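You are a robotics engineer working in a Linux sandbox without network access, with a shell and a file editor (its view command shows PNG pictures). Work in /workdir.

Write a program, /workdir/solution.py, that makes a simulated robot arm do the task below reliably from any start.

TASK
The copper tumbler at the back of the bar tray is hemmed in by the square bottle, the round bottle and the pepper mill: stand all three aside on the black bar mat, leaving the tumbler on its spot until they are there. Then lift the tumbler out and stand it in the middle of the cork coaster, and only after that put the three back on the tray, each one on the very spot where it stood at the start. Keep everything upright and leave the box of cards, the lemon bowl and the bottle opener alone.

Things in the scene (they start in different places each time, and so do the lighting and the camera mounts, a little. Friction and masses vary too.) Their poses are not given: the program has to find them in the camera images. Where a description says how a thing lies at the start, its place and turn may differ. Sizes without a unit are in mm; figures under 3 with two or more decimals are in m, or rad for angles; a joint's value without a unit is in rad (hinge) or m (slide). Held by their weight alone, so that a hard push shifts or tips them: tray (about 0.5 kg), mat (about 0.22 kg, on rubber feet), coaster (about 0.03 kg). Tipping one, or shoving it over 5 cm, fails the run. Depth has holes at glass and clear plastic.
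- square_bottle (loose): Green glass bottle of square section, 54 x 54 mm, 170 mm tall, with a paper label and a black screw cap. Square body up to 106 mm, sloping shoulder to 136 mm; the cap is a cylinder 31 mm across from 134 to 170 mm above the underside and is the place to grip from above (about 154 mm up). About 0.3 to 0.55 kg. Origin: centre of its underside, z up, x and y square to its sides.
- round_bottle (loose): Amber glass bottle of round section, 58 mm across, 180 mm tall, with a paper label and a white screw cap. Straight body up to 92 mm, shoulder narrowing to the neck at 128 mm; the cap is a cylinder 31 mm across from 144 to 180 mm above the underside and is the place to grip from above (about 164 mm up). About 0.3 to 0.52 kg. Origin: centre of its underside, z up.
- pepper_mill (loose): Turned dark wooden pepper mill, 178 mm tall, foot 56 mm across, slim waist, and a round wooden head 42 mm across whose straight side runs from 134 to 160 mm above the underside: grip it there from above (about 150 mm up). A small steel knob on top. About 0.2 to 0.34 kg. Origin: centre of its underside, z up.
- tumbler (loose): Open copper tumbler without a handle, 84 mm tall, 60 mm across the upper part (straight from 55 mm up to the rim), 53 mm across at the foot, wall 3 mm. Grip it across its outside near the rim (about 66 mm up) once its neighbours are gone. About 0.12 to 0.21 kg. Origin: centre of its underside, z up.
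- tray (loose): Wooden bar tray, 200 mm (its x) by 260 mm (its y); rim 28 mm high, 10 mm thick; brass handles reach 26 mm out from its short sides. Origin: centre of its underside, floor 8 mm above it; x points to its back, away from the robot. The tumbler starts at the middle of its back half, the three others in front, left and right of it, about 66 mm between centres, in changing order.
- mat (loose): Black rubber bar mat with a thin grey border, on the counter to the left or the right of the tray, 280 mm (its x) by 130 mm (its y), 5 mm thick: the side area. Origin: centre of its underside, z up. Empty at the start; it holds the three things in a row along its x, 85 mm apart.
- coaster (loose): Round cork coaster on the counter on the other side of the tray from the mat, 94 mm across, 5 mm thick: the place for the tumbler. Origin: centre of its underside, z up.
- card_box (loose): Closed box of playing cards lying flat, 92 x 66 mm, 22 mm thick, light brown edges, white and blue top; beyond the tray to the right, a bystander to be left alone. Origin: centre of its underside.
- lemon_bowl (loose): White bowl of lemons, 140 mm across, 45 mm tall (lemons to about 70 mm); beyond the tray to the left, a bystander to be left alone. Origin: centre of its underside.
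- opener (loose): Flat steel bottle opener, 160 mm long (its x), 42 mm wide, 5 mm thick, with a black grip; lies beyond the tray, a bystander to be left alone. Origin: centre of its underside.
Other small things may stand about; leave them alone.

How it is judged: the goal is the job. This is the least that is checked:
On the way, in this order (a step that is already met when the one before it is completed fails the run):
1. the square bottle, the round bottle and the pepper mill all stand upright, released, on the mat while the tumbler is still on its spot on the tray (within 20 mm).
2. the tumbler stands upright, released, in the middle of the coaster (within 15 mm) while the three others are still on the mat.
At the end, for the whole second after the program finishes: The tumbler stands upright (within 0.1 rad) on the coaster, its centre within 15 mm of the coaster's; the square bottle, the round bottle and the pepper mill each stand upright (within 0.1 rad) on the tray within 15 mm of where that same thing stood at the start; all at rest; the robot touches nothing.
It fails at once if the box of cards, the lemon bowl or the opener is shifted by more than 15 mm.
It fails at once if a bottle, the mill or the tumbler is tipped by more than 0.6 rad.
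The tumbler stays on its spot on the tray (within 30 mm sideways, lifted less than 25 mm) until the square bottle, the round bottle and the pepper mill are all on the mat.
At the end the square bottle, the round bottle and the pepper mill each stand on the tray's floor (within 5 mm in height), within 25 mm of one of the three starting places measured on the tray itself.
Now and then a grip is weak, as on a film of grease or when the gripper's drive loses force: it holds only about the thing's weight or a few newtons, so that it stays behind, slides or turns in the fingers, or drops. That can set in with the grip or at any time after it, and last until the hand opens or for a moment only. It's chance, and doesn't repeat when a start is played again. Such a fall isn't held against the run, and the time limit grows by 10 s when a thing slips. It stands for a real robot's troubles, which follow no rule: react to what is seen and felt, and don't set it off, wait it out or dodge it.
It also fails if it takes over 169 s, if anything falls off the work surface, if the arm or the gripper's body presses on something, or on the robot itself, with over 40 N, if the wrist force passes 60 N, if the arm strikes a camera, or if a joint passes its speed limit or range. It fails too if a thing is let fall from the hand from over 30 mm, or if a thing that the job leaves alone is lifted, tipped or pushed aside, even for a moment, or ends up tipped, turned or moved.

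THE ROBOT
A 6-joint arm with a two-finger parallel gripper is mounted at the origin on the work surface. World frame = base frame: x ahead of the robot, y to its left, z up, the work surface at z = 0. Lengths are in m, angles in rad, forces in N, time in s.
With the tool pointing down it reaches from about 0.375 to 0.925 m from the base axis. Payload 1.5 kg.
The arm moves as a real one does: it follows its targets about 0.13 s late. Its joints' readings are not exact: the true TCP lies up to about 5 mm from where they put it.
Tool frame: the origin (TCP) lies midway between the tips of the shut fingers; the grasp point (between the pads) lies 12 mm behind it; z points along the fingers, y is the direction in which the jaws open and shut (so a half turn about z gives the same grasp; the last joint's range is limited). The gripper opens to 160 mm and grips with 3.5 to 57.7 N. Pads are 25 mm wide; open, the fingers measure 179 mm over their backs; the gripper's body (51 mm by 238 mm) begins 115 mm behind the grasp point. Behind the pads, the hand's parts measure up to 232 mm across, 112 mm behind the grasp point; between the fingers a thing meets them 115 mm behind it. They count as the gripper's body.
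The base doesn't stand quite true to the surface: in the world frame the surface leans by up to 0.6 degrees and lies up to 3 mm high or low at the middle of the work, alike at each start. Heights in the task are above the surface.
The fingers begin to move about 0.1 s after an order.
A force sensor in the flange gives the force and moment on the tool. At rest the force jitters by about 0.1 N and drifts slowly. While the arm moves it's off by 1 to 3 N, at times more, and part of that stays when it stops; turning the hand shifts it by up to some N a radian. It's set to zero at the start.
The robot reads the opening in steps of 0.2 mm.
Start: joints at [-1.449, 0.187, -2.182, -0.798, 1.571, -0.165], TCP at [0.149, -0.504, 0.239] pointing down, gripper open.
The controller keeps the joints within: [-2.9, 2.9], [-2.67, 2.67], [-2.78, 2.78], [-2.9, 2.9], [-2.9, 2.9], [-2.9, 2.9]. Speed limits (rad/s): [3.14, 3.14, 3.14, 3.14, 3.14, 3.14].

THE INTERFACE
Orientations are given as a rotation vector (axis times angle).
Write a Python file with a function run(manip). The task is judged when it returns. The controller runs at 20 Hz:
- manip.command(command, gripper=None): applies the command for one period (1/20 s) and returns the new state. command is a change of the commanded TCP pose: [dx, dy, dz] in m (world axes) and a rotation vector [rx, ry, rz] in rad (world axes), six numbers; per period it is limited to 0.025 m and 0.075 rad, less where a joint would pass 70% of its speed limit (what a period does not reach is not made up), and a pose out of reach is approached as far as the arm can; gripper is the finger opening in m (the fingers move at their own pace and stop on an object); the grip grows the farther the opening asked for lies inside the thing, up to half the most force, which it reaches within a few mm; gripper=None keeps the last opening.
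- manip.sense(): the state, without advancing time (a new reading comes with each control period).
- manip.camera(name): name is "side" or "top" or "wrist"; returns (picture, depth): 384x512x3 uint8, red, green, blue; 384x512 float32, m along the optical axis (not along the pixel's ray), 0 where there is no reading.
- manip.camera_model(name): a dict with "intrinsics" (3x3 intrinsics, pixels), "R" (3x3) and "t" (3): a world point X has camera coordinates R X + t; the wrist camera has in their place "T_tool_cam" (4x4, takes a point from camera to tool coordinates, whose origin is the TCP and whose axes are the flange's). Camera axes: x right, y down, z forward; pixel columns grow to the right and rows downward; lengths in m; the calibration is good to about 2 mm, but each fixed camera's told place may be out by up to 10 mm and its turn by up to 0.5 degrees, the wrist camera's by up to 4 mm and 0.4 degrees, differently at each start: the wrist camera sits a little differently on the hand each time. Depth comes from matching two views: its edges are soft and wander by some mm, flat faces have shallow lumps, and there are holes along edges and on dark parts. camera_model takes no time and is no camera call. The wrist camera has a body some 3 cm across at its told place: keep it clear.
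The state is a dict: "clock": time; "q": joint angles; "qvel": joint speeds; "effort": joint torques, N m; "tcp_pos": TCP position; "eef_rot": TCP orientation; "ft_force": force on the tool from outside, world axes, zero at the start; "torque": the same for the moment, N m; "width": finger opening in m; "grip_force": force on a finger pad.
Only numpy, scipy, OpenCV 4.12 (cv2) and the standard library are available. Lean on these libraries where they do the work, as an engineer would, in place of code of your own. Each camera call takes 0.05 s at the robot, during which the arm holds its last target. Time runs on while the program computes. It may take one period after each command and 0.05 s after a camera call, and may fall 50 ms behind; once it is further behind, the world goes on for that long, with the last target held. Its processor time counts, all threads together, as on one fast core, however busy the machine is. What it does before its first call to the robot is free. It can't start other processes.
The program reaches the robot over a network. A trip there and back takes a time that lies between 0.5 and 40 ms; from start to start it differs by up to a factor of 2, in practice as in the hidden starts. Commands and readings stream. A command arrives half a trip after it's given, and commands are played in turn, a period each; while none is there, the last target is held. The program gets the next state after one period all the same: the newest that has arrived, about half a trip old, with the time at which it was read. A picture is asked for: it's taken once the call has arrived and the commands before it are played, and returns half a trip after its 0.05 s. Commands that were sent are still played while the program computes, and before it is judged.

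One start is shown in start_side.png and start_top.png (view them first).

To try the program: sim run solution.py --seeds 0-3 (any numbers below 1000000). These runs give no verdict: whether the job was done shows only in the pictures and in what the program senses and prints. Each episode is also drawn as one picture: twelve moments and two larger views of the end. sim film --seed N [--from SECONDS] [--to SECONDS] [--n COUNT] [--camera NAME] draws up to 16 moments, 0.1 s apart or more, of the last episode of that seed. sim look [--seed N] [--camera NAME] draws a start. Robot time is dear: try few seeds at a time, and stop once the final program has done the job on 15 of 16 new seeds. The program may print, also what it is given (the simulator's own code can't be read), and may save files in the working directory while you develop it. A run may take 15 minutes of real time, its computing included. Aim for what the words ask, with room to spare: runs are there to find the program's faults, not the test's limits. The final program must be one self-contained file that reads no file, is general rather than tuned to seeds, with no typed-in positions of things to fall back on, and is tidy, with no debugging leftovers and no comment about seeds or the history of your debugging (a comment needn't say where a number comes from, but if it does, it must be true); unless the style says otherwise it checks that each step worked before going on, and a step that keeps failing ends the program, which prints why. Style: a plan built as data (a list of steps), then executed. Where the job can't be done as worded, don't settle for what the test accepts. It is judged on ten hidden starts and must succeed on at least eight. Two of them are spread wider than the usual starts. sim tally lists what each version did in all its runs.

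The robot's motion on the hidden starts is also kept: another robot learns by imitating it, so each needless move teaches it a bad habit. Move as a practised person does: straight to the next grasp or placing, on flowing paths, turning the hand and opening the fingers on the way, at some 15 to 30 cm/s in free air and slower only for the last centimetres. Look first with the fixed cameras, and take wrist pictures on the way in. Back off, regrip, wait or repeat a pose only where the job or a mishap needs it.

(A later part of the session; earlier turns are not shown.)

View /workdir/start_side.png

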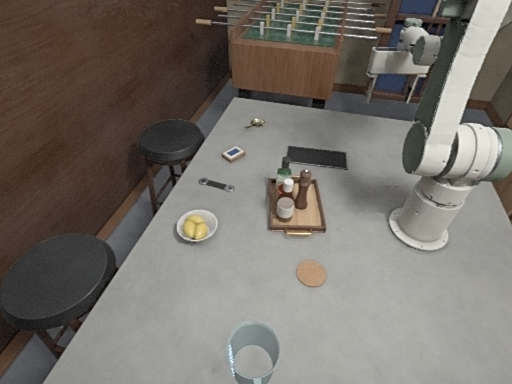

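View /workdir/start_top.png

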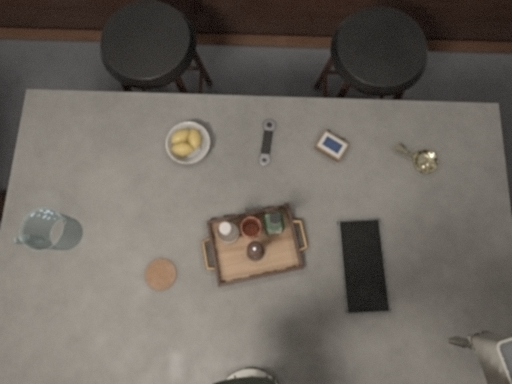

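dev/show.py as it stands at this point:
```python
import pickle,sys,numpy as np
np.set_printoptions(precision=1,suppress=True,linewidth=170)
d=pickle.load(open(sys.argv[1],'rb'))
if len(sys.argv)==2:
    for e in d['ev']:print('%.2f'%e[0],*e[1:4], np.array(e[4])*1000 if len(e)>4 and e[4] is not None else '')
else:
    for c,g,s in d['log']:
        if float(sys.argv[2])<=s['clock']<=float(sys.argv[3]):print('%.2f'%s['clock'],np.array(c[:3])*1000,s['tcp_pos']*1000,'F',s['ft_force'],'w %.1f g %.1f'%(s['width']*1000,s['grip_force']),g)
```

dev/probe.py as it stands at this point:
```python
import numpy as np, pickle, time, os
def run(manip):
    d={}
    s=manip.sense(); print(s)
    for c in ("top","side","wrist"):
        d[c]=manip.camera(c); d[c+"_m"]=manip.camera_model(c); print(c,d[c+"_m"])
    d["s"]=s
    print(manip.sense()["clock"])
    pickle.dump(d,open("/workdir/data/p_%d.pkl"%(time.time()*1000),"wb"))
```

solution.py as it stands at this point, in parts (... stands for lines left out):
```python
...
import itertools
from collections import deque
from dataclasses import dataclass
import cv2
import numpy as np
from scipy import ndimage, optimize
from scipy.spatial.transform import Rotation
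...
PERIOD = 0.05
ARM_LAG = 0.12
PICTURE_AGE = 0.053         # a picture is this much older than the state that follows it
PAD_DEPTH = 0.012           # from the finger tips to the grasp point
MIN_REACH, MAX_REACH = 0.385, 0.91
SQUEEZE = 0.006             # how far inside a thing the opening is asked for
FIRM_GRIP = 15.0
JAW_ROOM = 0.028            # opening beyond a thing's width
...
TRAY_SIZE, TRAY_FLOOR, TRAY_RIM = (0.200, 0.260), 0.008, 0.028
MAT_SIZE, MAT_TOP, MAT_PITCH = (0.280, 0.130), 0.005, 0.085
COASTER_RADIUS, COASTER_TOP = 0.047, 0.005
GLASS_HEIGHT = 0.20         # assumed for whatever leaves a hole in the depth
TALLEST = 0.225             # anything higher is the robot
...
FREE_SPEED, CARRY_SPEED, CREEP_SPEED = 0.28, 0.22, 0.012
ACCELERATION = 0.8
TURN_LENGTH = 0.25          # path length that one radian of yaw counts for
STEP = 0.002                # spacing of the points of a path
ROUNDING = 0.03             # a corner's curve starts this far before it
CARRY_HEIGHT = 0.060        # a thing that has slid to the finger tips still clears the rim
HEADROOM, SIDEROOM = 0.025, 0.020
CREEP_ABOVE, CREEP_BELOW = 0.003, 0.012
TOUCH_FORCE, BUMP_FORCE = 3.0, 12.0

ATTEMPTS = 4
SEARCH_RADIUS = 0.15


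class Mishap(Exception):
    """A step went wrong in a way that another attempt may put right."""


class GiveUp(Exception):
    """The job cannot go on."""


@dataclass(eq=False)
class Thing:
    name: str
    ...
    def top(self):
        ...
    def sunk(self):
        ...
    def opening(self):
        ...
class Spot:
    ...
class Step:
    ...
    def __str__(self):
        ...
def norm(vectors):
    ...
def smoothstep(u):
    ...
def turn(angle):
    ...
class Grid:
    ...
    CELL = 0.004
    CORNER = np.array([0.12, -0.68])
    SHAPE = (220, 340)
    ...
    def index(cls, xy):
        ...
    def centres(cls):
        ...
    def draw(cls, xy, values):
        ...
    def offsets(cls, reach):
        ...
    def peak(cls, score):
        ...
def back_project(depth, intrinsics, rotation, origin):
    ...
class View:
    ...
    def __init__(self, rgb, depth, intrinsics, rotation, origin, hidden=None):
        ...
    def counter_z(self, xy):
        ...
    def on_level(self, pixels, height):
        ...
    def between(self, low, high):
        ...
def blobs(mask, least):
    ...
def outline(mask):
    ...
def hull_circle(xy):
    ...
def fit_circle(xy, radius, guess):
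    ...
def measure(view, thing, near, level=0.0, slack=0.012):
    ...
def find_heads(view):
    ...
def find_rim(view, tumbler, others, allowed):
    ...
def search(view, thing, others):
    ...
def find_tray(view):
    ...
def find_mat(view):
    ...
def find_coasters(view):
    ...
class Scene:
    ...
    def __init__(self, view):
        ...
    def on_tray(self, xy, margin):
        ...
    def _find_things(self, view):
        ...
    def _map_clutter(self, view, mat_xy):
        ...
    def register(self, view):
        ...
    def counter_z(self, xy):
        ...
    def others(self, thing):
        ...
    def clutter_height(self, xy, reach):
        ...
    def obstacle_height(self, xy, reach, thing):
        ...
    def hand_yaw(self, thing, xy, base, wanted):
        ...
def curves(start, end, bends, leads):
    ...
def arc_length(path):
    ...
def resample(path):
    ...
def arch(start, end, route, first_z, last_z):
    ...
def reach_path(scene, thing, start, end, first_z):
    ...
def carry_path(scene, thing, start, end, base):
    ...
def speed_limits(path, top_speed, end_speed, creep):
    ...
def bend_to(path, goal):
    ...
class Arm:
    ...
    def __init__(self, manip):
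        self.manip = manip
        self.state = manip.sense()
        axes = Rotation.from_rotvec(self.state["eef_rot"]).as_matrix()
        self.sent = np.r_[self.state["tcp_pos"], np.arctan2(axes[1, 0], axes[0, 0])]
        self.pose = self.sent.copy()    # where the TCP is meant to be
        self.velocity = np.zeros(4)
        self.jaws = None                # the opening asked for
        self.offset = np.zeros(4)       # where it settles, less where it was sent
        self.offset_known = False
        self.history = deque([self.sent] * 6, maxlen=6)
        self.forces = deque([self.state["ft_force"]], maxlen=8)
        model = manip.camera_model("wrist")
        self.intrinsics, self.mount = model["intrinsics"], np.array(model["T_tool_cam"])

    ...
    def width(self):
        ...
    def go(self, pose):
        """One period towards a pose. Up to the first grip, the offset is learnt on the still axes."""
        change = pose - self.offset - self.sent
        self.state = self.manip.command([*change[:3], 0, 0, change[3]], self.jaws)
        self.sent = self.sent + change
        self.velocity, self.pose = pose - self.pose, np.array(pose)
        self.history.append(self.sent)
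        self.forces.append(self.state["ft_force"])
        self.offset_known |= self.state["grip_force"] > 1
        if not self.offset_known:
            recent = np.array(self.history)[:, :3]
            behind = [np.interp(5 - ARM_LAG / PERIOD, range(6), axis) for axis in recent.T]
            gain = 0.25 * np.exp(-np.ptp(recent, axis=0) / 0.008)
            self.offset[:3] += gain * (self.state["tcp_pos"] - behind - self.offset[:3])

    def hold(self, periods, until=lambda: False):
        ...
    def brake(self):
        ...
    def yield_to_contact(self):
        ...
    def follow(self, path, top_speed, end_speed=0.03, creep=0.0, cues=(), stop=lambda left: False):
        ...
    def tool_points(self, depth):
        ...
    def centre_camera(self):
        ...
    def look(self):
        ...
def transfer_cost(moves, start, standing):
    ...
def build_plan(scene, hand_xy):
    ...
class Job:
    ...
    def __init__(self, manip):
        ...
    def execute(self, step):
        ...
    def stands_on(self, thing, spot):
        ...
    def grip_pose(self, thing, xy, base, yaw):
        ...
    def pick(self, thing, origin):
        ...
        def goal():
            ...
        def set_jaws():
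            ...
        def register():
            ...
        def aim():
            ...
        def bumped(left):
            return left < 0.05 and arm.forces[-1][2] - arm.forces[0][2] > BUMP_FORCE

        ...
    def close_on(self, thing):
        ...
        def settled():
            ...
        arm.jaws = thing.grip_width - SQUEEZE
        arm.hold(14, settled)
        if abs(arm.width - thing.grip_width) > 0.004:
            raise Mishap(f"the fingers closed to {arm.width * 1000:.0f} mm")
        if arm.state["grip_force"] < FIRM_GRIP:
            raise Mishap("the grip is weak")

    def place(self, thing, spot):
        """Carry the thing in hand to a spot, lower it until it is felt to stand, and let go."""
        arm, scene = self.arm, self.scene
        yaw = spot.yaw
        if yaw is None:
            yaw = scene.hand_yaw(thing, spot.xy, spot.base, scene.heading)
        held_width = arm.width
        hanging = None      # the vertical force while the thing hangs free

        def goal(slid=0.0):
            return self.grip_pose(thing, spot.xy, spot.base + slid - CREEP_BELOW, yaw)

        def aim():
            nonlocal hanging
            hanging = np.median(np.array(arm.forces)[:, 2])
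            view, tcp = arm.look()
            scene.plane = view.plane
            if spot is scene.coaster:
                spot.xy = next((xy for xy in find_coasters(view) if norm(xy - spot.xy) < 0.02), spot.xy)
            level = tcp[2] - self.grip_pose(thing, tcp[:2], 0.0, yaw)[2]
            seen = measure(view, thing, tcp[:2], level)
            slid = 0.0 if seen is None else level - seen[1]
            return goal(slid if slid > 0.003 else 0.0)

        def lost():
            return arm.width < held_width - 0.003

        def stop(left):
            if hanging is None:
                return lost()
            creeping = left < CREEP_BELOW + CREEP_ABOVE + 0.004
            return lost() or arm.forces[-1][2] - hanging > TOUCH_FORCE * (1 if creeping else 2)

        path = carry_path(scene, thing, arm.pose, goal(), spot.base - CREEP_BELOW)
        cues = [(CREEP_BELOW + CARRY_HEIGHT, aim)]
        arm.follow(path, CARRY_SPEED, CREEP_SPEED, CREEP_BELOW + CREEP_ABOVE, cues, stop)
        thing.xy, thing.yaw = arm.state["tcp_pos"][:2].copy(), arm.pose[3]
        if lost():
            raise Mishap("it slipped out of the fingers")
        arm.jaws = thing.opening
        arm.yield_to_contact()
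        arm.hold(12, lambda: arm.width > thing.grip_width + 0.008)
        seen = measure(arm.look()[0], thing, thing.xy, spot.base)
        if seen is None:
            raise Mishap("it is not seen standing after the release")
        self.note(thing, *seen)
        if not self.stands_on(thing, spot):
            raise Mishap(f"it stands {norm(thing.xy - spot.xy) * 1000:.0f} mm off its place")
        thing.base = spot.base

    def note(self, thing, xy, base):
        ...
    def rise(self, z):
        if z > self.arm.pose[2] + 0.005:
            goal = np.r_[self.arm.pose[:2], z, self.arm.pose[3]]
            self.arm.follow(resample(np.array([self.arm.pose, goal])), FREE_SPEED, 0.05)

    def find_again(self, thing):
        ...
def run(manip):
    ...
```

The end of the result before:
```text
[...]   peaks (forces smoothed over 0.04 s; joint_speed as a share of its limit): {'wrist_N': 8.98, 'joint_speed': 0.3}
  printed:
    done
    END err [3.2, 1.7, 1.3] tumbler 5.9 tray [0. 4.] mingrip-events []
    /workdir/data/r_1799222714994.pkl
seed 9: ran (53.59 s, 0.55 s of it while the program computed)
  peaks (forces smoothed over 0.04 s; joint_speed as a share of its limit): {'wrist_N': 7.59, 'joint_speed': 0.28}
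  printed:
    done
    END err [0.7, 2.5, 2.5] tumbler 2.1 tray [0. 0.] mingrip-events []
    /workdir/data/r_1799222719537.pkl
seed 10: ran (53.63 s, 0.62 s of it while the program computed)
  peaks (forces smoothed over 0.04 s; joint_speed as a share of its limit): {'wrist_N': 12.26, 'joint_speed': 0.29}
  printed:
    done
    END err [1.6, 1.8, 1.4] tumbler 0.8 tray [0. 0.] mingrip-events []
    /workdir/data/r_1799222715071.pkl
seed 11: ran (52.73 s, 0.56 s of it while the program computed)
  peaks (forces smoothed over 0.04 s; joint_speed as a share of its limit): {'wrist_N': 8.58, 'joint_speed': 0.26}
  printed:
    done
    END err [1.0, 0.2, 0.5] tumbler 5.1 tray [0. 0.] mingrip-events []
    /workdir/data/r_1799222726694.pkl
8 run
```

```bash
cd /workdir; cat > dev/scan.py <<'E'
import pickle,sys,glob,time
sys.path.insert(0,'/workdir')
from solution import *
np.set_printoptions(precision=1,suppress=True,linewidth=170)
class M:
    def sense(s):return s.s[s.i]
    def camera(s,n):s.i=1;return s.im
    def camera_model(s,n):return s.wm
for f in sys.argv[1:]:
    d=pickle.load(open(f,'rb'));L=d['log']
    g=np.array([s['grip_force'] for _,_,s in L]);w=np.array([s['width'] for _,_,s in L]);T=np.array([s['clock'] for _,_,s in L])
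    lab,n=ndimage.label(g>.5);o=[]
    for i in range(1,n+1):
        k=np.where(lab==i)[0][2:-1]
        if len(k):o.append('%.0f/%.1f'%(g[k].min(),np.ptp(w[k])*1000))
    E=[e for e in d['ev'][2:] if e[1]=='measure']
    print(f[-10:],o,'maxdev',np.max([abs(e[3]) for e in E if e[3] is not None],0),'none',sum(e[3] is None for e in E))
    k=M();k.wm=d['m']['wrist'];a=None;tt=[e for e in E if e[2]=='tumbler']
    for n,im,b,s in d['pics']:
        if n!='wrist':continue
        k.s,k.im,k.i=(b,s),im,0
        if a is None:a=Arm(k);a.centre_camera();continue
        if abs(s['clock']-tt[-1][0])<.03 or abs(s['clock']-tt[-2][0])<.03:
            v,_=a.look();print('     coaster-tumbler',[(c-tt[-1][4])*1000 for c in find_coasters(v)])
E
python3 dev/scan.py $(ls data/r_*|tail -12)
```

```text
571431.pkl ['29/0.0', '29/0.0', '29/0.0', '29/0.0', '29/0.0', '29/0.0', '29/0.0'] maxdev [3.4 2.7 1.8] none 0
     coaster-tumbler [array([-0.9, -0.3])]
     coaster-tumbler [array([-0.6, -1.4])]
572715.pkl ['29/0.0', '29/0.0', '29/0.0', '29/0.2', '29/0.0', '29/0.0', '29/0.0'] maxdev [2.6 2.6 6.4] none 1
     coaster-tumbler [array([-0.5, -0.7])]
     coaster-tumbler [array([-0.3, -1.7])]
577864.pkl ['29/0.0', '29/0.0', '29/0.0', '29/0.0', '29/0.0', '29/0.0', '29/0.0'] maxdev [3.3 2.5 6.3] none 1
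     coaster-tumbler [array([-0.3, -1. ])]
     coaster-tumbler [array([-0.8, -0.2])]
578337.pkl ['29/0.0', '29/0.0', '29/0.0', '29/0.0', '29/0.0', '29/0.0', '29/0.0'] maxdev [3.2 4.  2.7] none 0
     coaster-tumbler [array([-1.9, -0.7])]
     coaster-tumbler [array([-2.2, -0.2])]
665179.pkl ['29/0.0', '29/0.0', '29/0.0', '29/0.0', '29/0.0', '29/0.0', '29/0.0'] maxdev [3.2 2.  7. ] none 0
666943.pkl ['29/0.0', '29/0.0', '29/0.0', '29/0.0', '29/0.0', '29/0.0', '29/0.0'] maxdev [ 3.9  2.4 12.2] none 0
667784.pkl ['29/0.0', '29/0.0', '29/0.0', '29/0.0', '29/0.0', '29/0.0', '29/0.0'] maxdev [3.4 7.6 5. ] none 0
671736.pkl ['29/0.0', '29/0.0', '29/0.0', '26/1.7', '29/0.0', '29/0.0', '29/0.0'] maxdev [2.5 4.  6.9] none 0
714994.pkl ['29/0.0', '29/0.0', '29/0.0', '29/0.0', '29/0.0', '29/0.0', '29/0.0'] maxdev [2.2 5.8 8.8] none 0
715071.pkl ['29/0.0', '29/0.0', '29/0.0', '29/0.0', '29/0.0', '29/0.0', '29/0.0'] maxdev [ 1.9  2.  11. ] none 0
719537.pkl ['29/0.0', '29/0.0', '29/0.0', '29/0.0', '29/0.0', '29/0.0', '29/0.0'] maxdev [3.7 2.5 7.3] none 0
726694.pkl ['29/0.0', '29/0.0', '29/0.0', '21/1.8', '29/0.0', '29/0.0', '29/0.0'] maxdev [3.9 3.2 7.3] none 0
```

```bash
cd /workdir; sed -i "s/E=\[e for e in d\['ev'\]\[2:\] if e\[1\]=='measure'\]/E=[e for e in d['ev'][2:] if e[1]=='measure' and e[0]<T[-1]]/" dev/scan.py; python3 dev/scan.py $(ls data/r_*|tail -8) | cut -c1-150; f=data/r_1799222726694.pkl; python3 dev/show.py $f | grep -n tumb;  python3 dev/show.py $f 22 27 | cut -c1-100
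```

```text
665179.pkl ['29/0.0', '29/0.0', '29/0.0', '29/0.0', '29/0.0', '29/0.0', '29/0.0'] maxdev [2.6 2.  1.6] none 0
     coaster-tumbler [array([-0.3,  0.7])]
     coaster-tumbler [array([-0.7,  1. ])]
666943.pkl ['29/0.0', '29/0.0', '29/0.0', '29/0.0', '29/0.0', '29/0.0', '29/0.0'] maxdev [3.9 2.4 1.6] none 0
     coaster-tumbler [array([ 0.2, -0.2])]
     coaster-tumbler [array([-0.2, -0.9])]
667784.pkl ['29/0.0', '29/0.0', '29/0.0', '29/0.0', '29/0.0', '29/0.0', '29/0.0'] maxdev [3.4 7.6 2.3] none 0
     coaster-tumbler [array([-0.8, -0.9])]
     coaster-tumbler [array([-0.5, -1.9])]
671736.pkl ['29/0.0', '29/0.0', '29/0.0', '26/1.7', '29/0.0', '29/0.0', '29/0.0'] maxdev [2.5 4.  4.6] none 0
     coaster-tumbler [array([-0. ,  0.2])]
     coaster-tumbler [array([ 0.5, -0.2])]
714994.pkl ['29/0.0', '29/0.0', '29/0.0', '29/0.0', '29/0.0', '29/0.0', '29/0.0'] maxdev [2.2 2.1 1.2] none 0
     coaster-tumbler [array([-0.1,  0.7])]
     coaster-tumbler [array([0.2, 1.8])]
715071.pkl ['29/0.0', '29/0.0', '29/0.0', '29/0.0', '29/0.0', '29/0.0', '29/0.0'] maxdev [1.9 2.  1.5] none 0
     coaster-tumbler [array([-0.1,  0.4])]
     coaster-tumbler [array([-0.4, -1.2])]
719537.pkl ['29/0.0', '29/0.0', '29/0.0', '29/0.0', '29/0.0', '29/0.0', '29/0.0'] maxdev [3.7 2.5 1.2] none 0
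     coaster-tumbler [array([0.3, 0.7]), array([129.9, 219.5])]
     coaster-tumbler [array([-0.2,  0.9])]
726694.pkl ['29/0.0', '29/0.0', '29/0.0', '21/1.8', '29/0.0', '29/0.0', '29/0.0'] maxdev [2.5 2.1 2.6] none 0
     coaster-tumbler [array([-2.4,  0.5])]
     coaster-tumbler [array([-2.4,  3.3])]
1:0.23 measure tumbler [-0.4  0.   3.4] [679.6 -28. ]
12:22.68 measure tumbler [-0.8  0.7 -0.5] [689.5 -28.8]
14:25.35 measure tumbler [ 1.3 -0.1 -2.6] [ 631.6 -281.6]
15:26.57 measure tumbler [ 1.9 -0.6 -0.1] [ 627.  -321.5]
25:51.21 measure tumbler [-0.4  0.   3.4] [679.6 -28. ]
27:51.21 measure tumbler [ 3.9 -3.2 -7.3] [ 617.5 -318.1]
22.02 [  7.1 -11.6  -3.4] [595.  125.  178.1] F [0.5 1.2 0.6] w 88.0 g 0.0 0.088
22.07 [  7.1 -11.6  -3.4] [602.  113.4 174.7] F [0.8 0.5 0.5] w 88.0 g 0.0 0.088
22.12 [  7.1 -11.6  -3.4] [609.1 101.8 171.3] F [-0.3  0.1  0.7] w 88.0 g 0.0 0.088
22.18 [  7.1 -11.6  -3.4] [616.1  90.2 167.8] F [0.7 0.3 1.8] w 88.0 g 0.0 0.088
22.23 [  7.1 -11.6  -3.4] [623.2  78.6 164.4] F [0.8 0.6 0.4] w 88.0 g 0.0 0.088
22.27 [  7.1 -11.6  -3.4] [630.2  67.1 160.9] F [0.5 1.  0.4] w 88.0 g 0.0 0.088
22.32 [  7.1 -11.6  -3.4] [637.4  55.5 157.6] F [ 0.8  0.7 -0.1] w 88.0 g 0.0 0.088
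22.38 [  7.1 -11.6  -3.4] [644.8  43.9 154.4] F [ 0.   0.6 -0.6] w 88.0 g 0.0 0.088
22.43 [  7.1 -11.6  -3.4] [652.   32.2 151.1] F [ 2.1  0.7 -0.4] w 88.0 g 0.0 0.088
22.48 [ 6.  -9.9 -3.1] [658.9  20.7 147.6] F [ 0.9  1.  -0.6] w 88.0 g 0.0 0.088
22.52 [ 4.7 -7.8 -4.2] [665.8   9.1 144. ] F [ 1.3  0.6 -0.7] w 88.0 g 0.0 0.088
22.57 [ 3.6 -5.9 -5.6] [672.4  -2.  140.7] F [ 2.5 -1.   0.9] w 88.0 g 0.0 0.088
22.62 [ 2.6 -4.3 -7. ] [678.3 -11.4 137.2] F [ 1.9 -0.9  0.9] w 88.0 g 0.0 0.088
22.73 [ 1.5 -2.6 -8.2] [685.5 -24.6 125.7] F [ 2.8 -1.2 -0.5] w 88.0 g 0.0 0.088
22.78 [  0.4  -0.9 -10.3] [685.1 -26.8 120.4] F [ 0.1 -1.4 -1.4] w 88.0 g 0.0 0.088
22.83 [ -0.3   0.2 -10.2] [687.8 -27.1 117.4] F [1.7 0.8 2.2] w 88.0 g 0.0 0.088
22.88 [-0.1  0.1 -8. ] [691.1 -28.  112.3] F [1.5 0.2 3.4] w 88.0 g 0.0 0.088
22.93 [-0.   0.  -6.3] [691.4 -28.8 103. ] F [ 1.9 -0.1  2.1] w 88.0 g 0.0 0.088
22.98 [-0.   0.  -4.9] [689.8 -28.5  92.3] F [1.5 1.6 0.4] w 88.0 g 0.0 0.088
23.03 [ 0.   0.  -3.9] [688.3 -27.9  83.3] F [ 0.4  1.  -0.9] w 88.0 g 0.0 0.088
23.08 [ 0.  0. -3.] [687.8 -27.9  76.8] F [ 2.   0.6 -0.8] w 88.0 g 0.0 0.088
23.13 [ 0.   0.  -2.4] [688.2 -28.3  72.6] F [ 1.5  0.6 -0.9] w 88.0 g 0.0 0.088
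23.18 [ 0.   0.  -1.9] [689.1 -28.2  70. ] F [0.6 0.7 0.3] w 88.0 g 0.0 0.088
23.23 [ 0.   0.  -0.8] [689.6 -28.2  68. ] F [1.1 0.9 0.3] w 88.0 g 0.0 0.088
23.28 [0. 0. 0.] [689.8 -28.4  66.3] F [ 1.5  0.4 -0.5] w 88.0 g 0.0 0.054
23.33 [0. 0. 0.] [689.8 -28.4  65.1] F [1.  1.  0.2] w 88.0 g 0.0 0.054
23.38 [0. 0. 0.] [689.8 -28.3  64.6] F [ 1.2  1.1 -0.4] w 84.7 g 0.0 0.054
23.43 [0. 0. 0.] [690.1 -28.3  64.8] F [1.5 0.9 0.8] w 77.0 g 0.0 0.054
23.48 [0. 0. 0.] [690.5 -28.4  65.2] F [1.7 1.  0.8] w 67.6 g 0.0 0.054
23.53 [0. 0. 0.] [690.5 -28.7  65.2] F [0.8 1.2 1.4] w 60.4 g 28.9 0.054
23.58 [0. 0. 0.] [690.5 -28.7  65.2] F [0.7 0.7 1. ] w 60.4 g 28.8 0.054
23.63 [0.  0.  0.7] [690.5 -28.7  65.2] F [1.3 0.8 1.1] w 60.4 g 28.8 0.054
23.68 [0.  0.  1.9] [690.5 -28.7  65.2] F [1.1 0.7 1.5] w 60.4 g 28.8 0.054
23.73 [0.  0.  3.6] [690.4 -28.6  65.1] F [1.5 0.9 1.2] w 60.4 g 23.0 0.054
23.78 [0.  0.  5.6] [689.4 -28.5  65.2] F [ 1.6  0.6 -0.5] w 60.2 g 20.6 0.054
23.83 [0.  0.  7.6] [687.9 -28.4  66.2] F [ 1.   0.6 -3.4] w 58.6 g 28.9 0.054
23.88 [-0.1 -0.6  9.5] [686.7 -28.2  69.5] F [ 0.6  0.4 -3.6] w 58.6 g 28.8 0.054
23.93 [-0.5 -2.4  8.4] [686.5 -28.1  75.9] F [ 1.2  1.  -3.7] w 58.6 g 28.8 0.054
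23.98 [-0.9 -3.9  6.2] [687.  -28.4  84.9] F [ 0.9  0.5 -2.7] w 58.6 g 28.8 0.054
24.03 [-1.3 -5.6  4.6] [688.  -29.6  95. ] F [ 2.   1.4 -1.6] w 58.6 g 28.8 0.054
24.08 [-1.7 -7.7  2.9] [688.9 -32.5 104.3] F [ 1.9  2.4 -0.3] w 58.6 g 28.8 0.054
24.13 [ -2.3 -10.1   1.1] [688.8 -37.2 111.2] F [1.6 2.7 0.2] w 58.6 g 28.8 0.054
24.18 [ -2.4 -10.7   0. ] [688.  -44.  115.7] F [ 2.4  2.5 -0.8] w 58.6 g 28.8 0.054
24.23 [ -2.4 -10.7   0. ] [686.1 -52.9 117.8] F [ 1.8  1.3 -0.2] w 58.6 g 28.8 0.054
24.28 [ -2.4 -10.7   0. ] [683.  -63.6 117.6] F [ 0.8  0.1 -0.8] w 58.6 g 28.8 0.054
24.33 [ -2.4 -10.7   0. ] [678.9 -74.9 116. ] F [ 0.7 -0.1 -2.6] w 58.6 g 28.8 0.054
24.38 [ -2.4 -10.7   0. ] [675.1 -85.7 114.4] F [ 1.   1.6 -3.5] w 58.6 g 28.8 0.054
24.43 [ -2.4 -10.7   0. ] [672.3 -96.5 113.9] F [ 1.3  2.  -1.4] w 58.6 g 28.8 0.054
24.48 [ -2.4 -10.7   0. ] [ 670.  -107.4  114.1] F [ 1.1  1.5 -1.1] w 58.6 g 28.8 0.054
24.53 [ -2.4 -10.7   0. ] [ 667.8 -118.2  114.3] F [ 1.2  1.1 -1.6] w 58.6 g 28.8 0.054
24.58 [ -2.4 -10.7   0. ] [ 665.4 -129.   114.4] F [ 1.2  0.7 -1.4] w 58.6 g 28.8 0.054
24.63 [ -2.4 -10.7   0. ] [ 662.9 -139.7  114.4] F [ 0.2  1.4 -2.2] w 58.6 g 28.8 0.054
24.68 [ -2.4 -10.7   0. ] [ 660.4 -150.4  114.4] F [ 0.5  0.5 -1.9] w 58.6 g 28.8 0.054
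24.73 [ -2.4 -10.7   0. ] [ 658.  -161.1  114.5] F [ 0.1  0.7 -1.5] w 58.6 g 28.8 0.054
24.78 [ -2.4 -10.7   0. ] [ 655.3 -171.7  114.5] F [ 2.   0.5 -0.3] w 58.6 g 28.8 0.054
24.83 [ -2.4 -10.7   0. ] [ 652.6 -182.3  114.6] F [ 0.8 -0.2 -1.4] w 58.6 g 28.8 0.054
24.88 [ -2.4 -10.7   0. ] [ 650.4 -193.   115. ] F [ 0.3  0.1 -1.9] w 58.6 g 28.8 0.054
24.93 [ -2.4 -10.7   0. ] [ 648.2 -203.8  115.4] F [ 1.5 -0.1 -0.9] w 58.6 g 28.8 0.054
24.98 [ -2.4 -10.7   0. ] [ 645.8 -214.6  115.5] F [ 0.7  0.4 -1.8] w 58.6 g 28.8 0.054
25.03 [ -2.4 -10.7   0. ] [ 643.2 -225.2  115.5] F [ 2.1  1.1 -2.2] w 58.6 g 28.8 0.054
25.08 [ -2.4 -10.7   0. ] [ 640.7 -235.9  115.4] F [ 0.9  0.5 -2.3] w 58.6 g 28.9 0.054
25.13 [ -2.4 -10.7   0. ] [ 638.2 -246.6  115.4] F [ 1.2  0.5 -1.6] w 58.6 g 28.8 0.054
25.18 [ -2.4 -10.7   0. ] [ 635.8 -257.2  115.4] F [ 1.1  0.1 -1.2] w 58.6 g 28.8 0.054
25.23 [ -2.3 -10.2  -0.7] [ 633.3 -267.9  115.4] F [ 1.6  1.  -0.5] w 58.6 g 28.9 0.054
25.28 [-1.8 -7.9 -2.5] [ 630.9 -278.6  115.4] F [ 0.1 -0.3 -1.1] w 58.6 g 28.8 0.054
25.40 [-1.4 -6.7 -4.6] [ 626.5 -301.4  114.1] F [ 0.6 -3.8 -0.9] w 58.6 g 28.9 0.054
25.45 [-0.9 -5.2 -6.5] [ 625.3 -304.8  112.5] F [-1.2 -0.8 -1.3] w 58.6 g 28.9 0.054
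25.50 [-0.5 -3.7 -8.3] [ 626.3 -306.   110.5] F [0.8 2.1 0.1] w 58.6 g 28.8 0.054
25.55 [-0.1 -1.6 -6.7] [ 626.9 -310.2  106.6] F [0.7 2.1 1.1] w 58.6 g 28.8 0.054
25.60 [ 0.  -0.7 -5.4] [ 626.1 -315.7  100. ] F [ 1.6 -0.6  0.5] w 58.6 g 28.9 0.054
25.65 [ 0.  -0.4 -4.3] [ 624.3 -318.6   91.2] F [ 0.6 -1.  -0.8] w 58.6 g 28.9 0.054
25.70 [ 0.  -0.2 -3.4] [ 622.8 -318.7   82.6] F [ 0.3  1.1 -3. ] w 58.6 g 28.8 0.054
25.75 [ 0.  -0.1 -2.6] [ 622.2 -318.4   76.2] F [ 1.3  1.1 -3.3] w 58.6 g 28.8 0.054
25.80 [ 0.  -0.  -2.1] [ 622.8 -318.7   72.7] F [ 1.8  0.4 -2. ] w 58.6 g 28.8 0.054
25.85 [ 0.  -0.  -1.6] [ 623.6 -319.3   70.8] F [ 1.2  0.4 -1.6] w 58.6 g 28.9 0.054
25.90 [ 0.  -0.  -1.3] [ 624.4 -319.8   69.5] F [ 1.2  0.4 -1.3] w 58.6 g 28.8 0.054
25.95 [ 0.  0. -1.] [ 624.9 -320.1   68.5] F [ 1.6  0.9 -0.9] w 58.6 g 28.8 0.054
26.00 [ 0.   0.  -0.8] [ 625.1 -320.3   67.6] F [ 0.8 -0.3 -0.9] w 58.6 g 28.8 0.054
26.05 [ 0.   0.  -0.7] [ 625.2 -320.4   66.6] F [ 0.6  0.1 -0.8] w 58.6 g 28.8 0.054
26.10 [ 0.   0.  -0.6] [ 625.2 -320.5   65.8] F [ 0.7  1.  -1. ] w 58.6 g 28.9 0.054
26.15 [ 0.   0.  -0.6] [ 625.2 -320.7   65.1] F [ 0.9  0.7 -0.7] w 58.6 g 28.8 0.054
26.20 [ 0.   0.  -0.6] [ 625.1 -320.8   64.4] F [ 0.9  0.3 -1. ] w 58.6 g 28.8 0.054
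26.25 [ 0.   0.  -0.6] [ 625.1 -320.9   63.8] F [ 0.4  0.2 -1.3] w 58.6 g 28.8 0.054
26.30 [ 0.   0.  -0.6] [ 625.1 -320.9   63.1] F [-0.   0.5  1.7] w 58.6 g 28.8 0.054
26.35 [0.5 0.1 2.4] [ 625.6 -321.2   63.1] F [0.9 0.6 1.2] w 58.6 g 28.8 0.088
26.40 [0. 0. 0.] [ 625.8 -321.4   63.1] F [-0.2  1.3  4.3] w 58.6 g 28.8 0.088
26.45 [0. 0. 0.] [ 625.7 -321.3   63. ] F [1.1 0.3 0.8] w 61.9 g 0.0 0.088
26.50 [0. 0. 0.] [ 625.3 -321.2   62.9] F [1.1 0.8 0.6] w 69.6 g 0.0 0.088
26.62 [0.  0.  0.7] [ 625.4 -321.1   63.3] F [1.4 0.  0.4] w 85.8 g 0.0 0.088
26.67 [0.  0.  1.9] [ 625.2 -321.    63.2] F [1.1 0.  0.4] w 87.3 g 0.0 0.088
26.72 [0.  0.  3.6] [ 624.9 -320.9   63.4] F [ 1.1  0.3 -0.2] w 87.7 g 0.0 0.088
26.77 [0.  0.  5.6] [ 624.5 -320.6   64.2] F [ 2.   0.9 -0.5] w 87.9 g 0.0 0.088
26.82 [0.  0.  7.6] [ 624.2 -320.3   66.5] F [ 1.5  0.4 -0.7] w 88.0 g 0.0 0.088
26.87 [0.  0.  9.6] [ 623.8 -320.2   70.7] F [ 1.   0.3 -1.6] w 88.0 g 0.0 0.088
26.92 [-0.   0.1 11.6] [ 623.7 -320.1   77. ] F [ 0.7  1.2 -1.5] w 88.0 g 0.0 0.088
26.97 [-0.4  1.5 10. ] [ 623.9 -320.1   85.8] F [ 1.6  1.2 -1.8] w 88.0 g 0.0 0.088
```

```bash
cd /workdir; python3 - <<'E'
s=open('/workdir/solution.py').read()
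def rep(a,b):
    global s
    assert s.count(a)==1,a
    s=s.replace(a,b)
def span(a,b,c):
    global s
    i=s.index(a);j=s.index(b,i);s=s[:i]+c+s[j:]
span("    def place(self","    def note(",'''    def slide(self, thing, view, tcp):
        """How far the thing in hand has slid down, and the height of its underside."""
        level = tcp[2] - self.grip_pose(thing, tcp[:2], 0.0, 0.0)[2]
        seen = measure(view, thing, tcp[:2], level)
        return (0.0, level) if seen is None else (level - seen[1], seen[1])

    def place(self, thing, spot):
        """Carry the thing in hand to a spot; put it back if the grip fails as it is lifted."""
        arm, scene = self.arm, self.scene
        origin = Spot("its last place", thing.xy, thing.base, 0.0, thing.yaw)
        yaw = spot.yaw
        if yaw is None:
            yaw = scene.hand_yaw(thing, spot.xy, spot.base, scene.heading)
        end = self.grip_pose(thing, spot.xy, spot.base - CREEP_BELOW, yaw)
        path = carry_path(scene, thing, arm.pose, end, spot.base - CREEP_BELOW)

        def check_lift():
            slid, underside = self.slide(thing, *arm.look())
            if slid > SLIDE_LIMIT:
                if underside < origin.base + 0.004:
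                    raise Mishap("it stayed behind")
                raise WeakGrip("it slid in the fingers")

        def check_force():
            if max(arm.grips) < FIRM_GRIP and norm(arm.pose[:2] - origin.xy) < PUT_BACK_RANGE:
                raise WeakGrip("the grip lost its force")

        try:
            lifted = arc_length(path)[-1] - CARRY_HEIGHT + 0.012
            self.set_down(thing, spot, path, [(lifted, check_lift)], check_force)
        except WeakGrip:
            arm.brake()
            passed = norm(path[:, :3] - arm.pose[:3]).argmin()
            below = path[0] - [0, 0, CREEP_BELOW, 0]
            self.set_down(thing, origin, resample(np.vstack([arm.pose, path[:passed][::-1], below])))
            raise
        if not self.stands_on(thing, spot):
            raise Mishap(f"it stands {norm(thing.xy - spot.xy) * 1000:.0f} mm off its place")
        thing.base = spot.base

    def set_down(self, thing, spot, path, cues=(), watch=lambda: None):
        """Follow a path down to a spot until the thing is felt to stand, let go, and see it stand."""
        arm, scene = self.arm, self.scene
        end = path[-1]
        creep = CREEP_BELOW + CREEP_ABOVE
        hanging = None      # the vertical force while the thing hangs free

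        def aim():
            nonlocal hanging, end
            hanging = np.median(np.array(arm.forces)[:, 2])
            view, tcp = arm.look()
            scene.plane = view.plane
            if spot is scene.coaster:
                near = [xy for xy in find_coasters(view) if norm(xy - spot.xy) < 0.02]
                spot.xy = near[0] if near else spot.xy
            slid, _ = self.slide(thing, view, tcp)
            base = spot.base + (slid if slid > CREEP_ABOVE else 0.0)
            end = self.grip_pose(thing, spot.xy, base - CREEP_BELOW, end[3])
            return end

        def touched(left):
            thing.xy, thing.yaw = arm.state["tcp_pos"][:2].copy(), arm.pose[3]
            if arm.width < arm.jaws + 0.0015:
                raise Mishap("it slipped out of the fingers")
            if hanging is None:
                return watch()
            return arm.forces[-1][2] - hanging > (TOUCH_FORCE if left < creep + 0.004 else KNOCK_FORCE)

        cues = [*cues, (CREEP_BELOW + CARRY_HEIGHT, aim)]
        arm.follow(path, CARRY_SPEED, CREEP_SPEED, creep, cues, touched)
        if arm.pose[2] > end[2] + creep + 0.004:
            # A force this early may be no contact: feel the rest of the way down.
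            arm.yield_to_contact()
            arm.follow(line(arm.pose, end), 2 * CREEP_SPEED, CREEP_SPEED, stop=lambda _: touched(0))
        arm.jaws = thing.opening
        arm.yield_to_contact()
        arm.hold(12, lambda: arm.width > thing.grip_width + 0.008)
        seen = measure(arm.look()[0], thing, thing.xy, spot.base)
        if seen is None:
            raise Mishap("it is not seen standing after the release")
        self.note(thing, *seen)

''')
rep("self.arm.follow(resample(np.array([self.arm.pose, goal])), FREE_SPEED, 0.05)","self.arm.follow(line(self.arm.pose, goal), FREE_SPEED, 0.05)")
rep("def arch(","def line(start, end):\n    return resample(np.array([start, end]))\n\n\ndef arch(")
rep("class GiveUp(",'class WeakGrip(Mishap):\n    """The thing is still in the fingers, but not safe to carry."""\n\n\nclass GiveUp(')
rep("TOUCH_FORCE, BUMP_FORCE = 3.0, 12.0","TOUCH_FORCE, KNOCK_FORCE = 3.0, 8.0")
rep("BUMP_FORCE\n","KNOCK_FORCE\n")
rep("SEARCH_RADIUS = 0.15","SEARCH_RADIUS = 0.15\nSLIDE_LIMIT = 0.006\nPUT_BACK_RANGE = 0.05")
rep("""        self.forces.append(self.state["ft_force"])
""","""        self.forces.append(self.state["ft_force"])
        self.grips.append(self.state["grip_force"])
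""")
rep("""        model = manip.camera_model("wrist")""","""        self.grips = deque([0.0], maxlen=2)
        model = manip.camera_model("wrist")""")
open('/workdir/solution.py','w').write(s)
E
cat > dev/stats.py <<'E'
import pickle,sys,numpy as np
fast=[];slow=[];pk=[]
for f in sys.argv[1:]:
    d=pickle.load(open(f,'rb'));L=d['log']
    T=np.array([s['clock'] for _,_,s in L]);F=np.array([s['ft_force'][2] for _,_,s in L]);dz=np.array([c[2] for c,_,_ in L]);G=np.array([g or 0 for _,g,_ in L]);z=np.array([s['tcp_pos'][2] for _,_,s in L])
    for i in np.where((np.diff(G)>.03)&(np.array([s['grip_force'] for _,_,s in L])[:-1]>5))[0]:
        tp=max(a['clock'] for n,_,b,a in d['pics'] if a['clock']<T[i]);j=np.searchsorted(T,tp);h=np.median(F[j-8:j])
        k=np.arange(j,i-2);fast.append((F[k]-h).max());kk=k[abs(dz[k])<.0018];slow.append((F[kk]-h).max() if len(kk) else 0);pk.append((len(kk),F[i]-h,F[i:i+4].max()-h))
    for i in np.where(np.diff(G)<-.03)[0]:
        if abs(dz[i])<.002: slow+= [0]; fast.append(-(F[i-12:i]-F[i-19:i-7]).max())
fast=np.array(fast);print('fast',np.sort(fast)[-6:].round(1),'pick',np.sort(fast)[:6].round(1),'slow',np.sort(slow)[-8:].round(1));print(np.percentile(pk,[0,10,50,90,100],axis=0).round(1))
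E
python3 dev/stats.py $(ls data/r_*|tail -12); sim run dev/probe.py --seeds 100-139 | grep -c ran;  python3 dev/off.py | tail -40
```

```text
fast [3.3 3.3 3.3 3.4 3.4 3.6] pick [-5.7 -5.3 -5.2 -4.9 -4.8 -4.6] slow [1.3 1.3 1.3 1.4 1.5 1.5 1.7 1.8]
[[ 6.   3.   4. ]
 [ 7.3  3.3  6. ]
 [ 9.   4.4  9.6]
 [11.   6.3 14.4]
 [12.   8.8 18.7]]
40
0.17 0.00 0.015 ['rou 239/52', 'squ 226/52', 'pep 228/52', 'tum 226/52 Y-0.1,0.1', 'pep 220/57', 'squ 217/55', 'rou 227/55']
0.16 0.00 0.015 ['squ 239/53', 'pep 219/53', 'rou 221/53', 'tum 222/52 Y-0.0,0.2', 'rou 216/55', 'pep 221/55', 'squ 211/55']
0.16 0.00 0.016 ['pep 239/52', 'rou 225/52', 'squ 220/52', 'tum 225/54', 'squ 207/58', 'rou 221/57', 'pep 225/57']
0.16 0.00 0.015 ['pep 239/52', 'squ 222/52', 'rou 232/52', 'tum 231/52', 'rou 224/57', 'squ 231/55', 'pep 228/55']
0.16 0.00 0.015 ['rou 239/52', 'pep 220/52', 'squ 212/52', 'tum 222/53', 'squ 204/56', 'pep 216/56', 'rou 217/56']
0.16 0.00 0.015 ['squ 239/54', 'pep 216/54', 'rou 217/54', 'tum 221/52', 'rou 214/55', 'pep 217/55', 'squ 214/55']
0.16 0.00 0.016 ['pep 239/52', 'rou 222/52', 'squ 217/52', 'tum 221/52', 'squ 204/59', 'rou 218/57', 'pep 222/56']
0.17 0.00 0.016 ['squ 239/52', 'rou 219/52', 'pep 219/109', 'tum 226/52', 'pep 210/57', 'rou 216/56', 'squ 219/56']
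0.17 0.00 0.015 ['pep 239/52', 'rou 226/52', 'squ 222/52', 'tum 227/54', 'squ 209/57', 'rou 223/56', 'pep 226/56']
0.16 0.00 0.015 ['rou 239/52', 'pep 218/52', 'squ 210/109', 'tum 218/53', 'squ 201/58', 'pep 213/57', 'rou 214/57']
0.16 0.00 0.015 ['squ 239/52', 'pep 220/52', 'rou 224/52', 'tum 229/55', 'rou 213/59', 'pep 223/58', 'squ 209/57']
0.16 0.00 0.015 ['rou 239/53', 'pep 227/54', 'squ 218/54', 'tum 232/52', 'squ 214/55', 'pep 225/55', 'rou 226/55']
0.16 0.00 0.015 ['pep 239/52', 'squ 214/52', 'rou 224/52', 'tum 223/52', 'rou 216/57', 'squ 223/56', 'pep 220/56']
0.17 0.00 0.016 ['pep 239/52', 'squ 218/52', 'rou 228/52', 'tum 227/52', 'rou 221/56', 'squ 227/55', 'pep 224/55']
0.16 0.00 0.016 ['rou 239/52', 'pep 223/52', 'squ 216/52', 'tum 223/54', 'squ 206/59', 'pep 217/58', 'rou 219/57']
0.16 0.00 0.016 ['rou 239/53', 'squ 226/53', 'pep 226/52', 'tum 226/52 Y-0.0,-0.3', 'pep 219/55', 'squ 216/55', 'rou 227/55']
0.16 0.00 0.015 ['rou 239/52', 'squ 225/52', 'pep 227/52', 'tum 226/52', 'pep 220/55', 'squ 217/55', 'rou 226/55']
0.17 0.00 0.015 ['rou 239/53', 'pep 224/53', 'squ 216/53', 'tum 229/52', 'squ 210/55', 'pep 222/55', 'rou 224/55']
0.16 0.00 0.015 ['rou 239/52', 'pep 220/52', 'squ 212/52', 'tum 214/52', 'squ 206/55', 'pep 217/55', 'rou 218/55']
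0.16 0.00 0.015 ['rou 239/52', 'squ 221/52', 'pep 222/52', 'tum 222/52', 'pep 216/55', 'squ 212/55', 'rou 222/55']
0.16 0.00 0.015 ['rou 239/52', 'pep 222/52', 'squ 215/109', 'tum 221/54', 'squ 203/61', 'pep 215/59', 'rou 217/58']
0.17 0.00 0.017 ['rou 239/52', 'squ 215/52', 'pep 218/52', 'tum 217/53', 'pep 211/56', 'squ 207/56', 'rou 216/55']
0.16 0.00 0.015 ['squ 239/54', 'pep 221/54', 'rou 223/54', 'tum 226/52', 'rou 219/55', 'pep 223/55', 'squ 220/55']
0.16 0.00 0.015 ['pep 239/52', 'rou 225/52', 'squ 223/52', 'tum 235/52', 'squ 209/57', 'rou 224/55', 'pep 226/56']
0.16 0.00 0.015 ['squ 239/52', 'rou 230/52', 'pep 230/52', 'tum 235/52', 'pep 219/59', 'rou 226/56', 'squ 229/56']
0.16 0.00 0.016 ['pep 239/52', 'rou 219/52', 'squ 216/109', 'tum 229/53', 'squ 203/57', 'rou 217/56', 'pep 220/56']
0.16 0.00 0.016 ['squ 239/52', 'rou 229/53', 'pep 229/52', 'tum 238/52', 'pep 222/55', 'rou 227/55', 'squ 229/55']
0.16 0.00 0.015 ['pep 239/52', 'squ 225/52', 'rou 236/109', 'tum 235/52', 'rou 229/56', 'squ 235/57', 'pep 230/56']
0.16 0.00 0.015 ['pep 239/52', 'squ 221/52', 'rou 231/52', 'tum 231/52', 'rou 224/56', 'squ 230/55', 'pep 226/55']
0.15 0.00 0.015 ['pep 239/53', 'squ 219/54', 'rou 228/54', 'tum 230/52', 'rou 224/55', 'squ 227/55', 'pep 226/55']
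0.15 0.00 0.017 ['squ 239/53', 'pep 222/53', 'rou 224/53', 'tum 226/52', 'rou 219/55', 'pep 224/55', 'squ 213/55']
0.16 0.00 0.015 ['rou 239/52', 'squ 214/52', 'pep 216/109', 'tum 216/52', 'pep 210/55', 'squ 206/55', 'rou 215/55']
0.16 0.00 0.015 ['rou 239/52', 'squ 228/53', 'pep 229/52', 'tum 228/52 Y0.1,0.3', 'pep 222/55', 'squ 219/55', 'rou 229/55']
0.16 0.00 0.017 ['squ 239/52', 'pep 226/52', 'rou 228/52', 'tum 235/52', 'rou 220/57', 'pep 228/55', 'squ 216/55']
0.16 0.00 0.016 ['pep 239/52', 'rou 220/52', 'squ 216/109', 'tum 221/53', 'squ 204/57', 'rou 217/56', 'pep 221/56']
0.16 0.00 0.016 ['squ 239/52', 'rou 225/52', 'pep 225/52', 'tum 230/54', 'pep 214/59', 'rou 220/58', 'squ 225/57']
0.16 0.00 0.015 ['squ 239/52', 'rou 226/52', 'pep 226/52', 'tum 223/53', 'pep 216/58', 'rou 223/56', 'squ 225/56']
0.16 0.00 0.016 ['rou 239/52', 'pep 221/52', 'squ 213/52', 'tum 224/52', 'squ 206/56', 'pep 218/55', 'rou 220/55']
0.16 0.00 0.016 ['rou 239/53', 'squ 222/53', 'pep 223/111', 'tum 233/52 Y-0.0,-0.8', 'pep 219/55', 'squ 214/55', 'rou 223/55']
0.16 0.00 0.015 ['squ 239/52', 'pep 231/52', 'rou 233/52', 'tum 233/52', 'rou 226/56', 'pep 233/55', 'squ 221/55']
```

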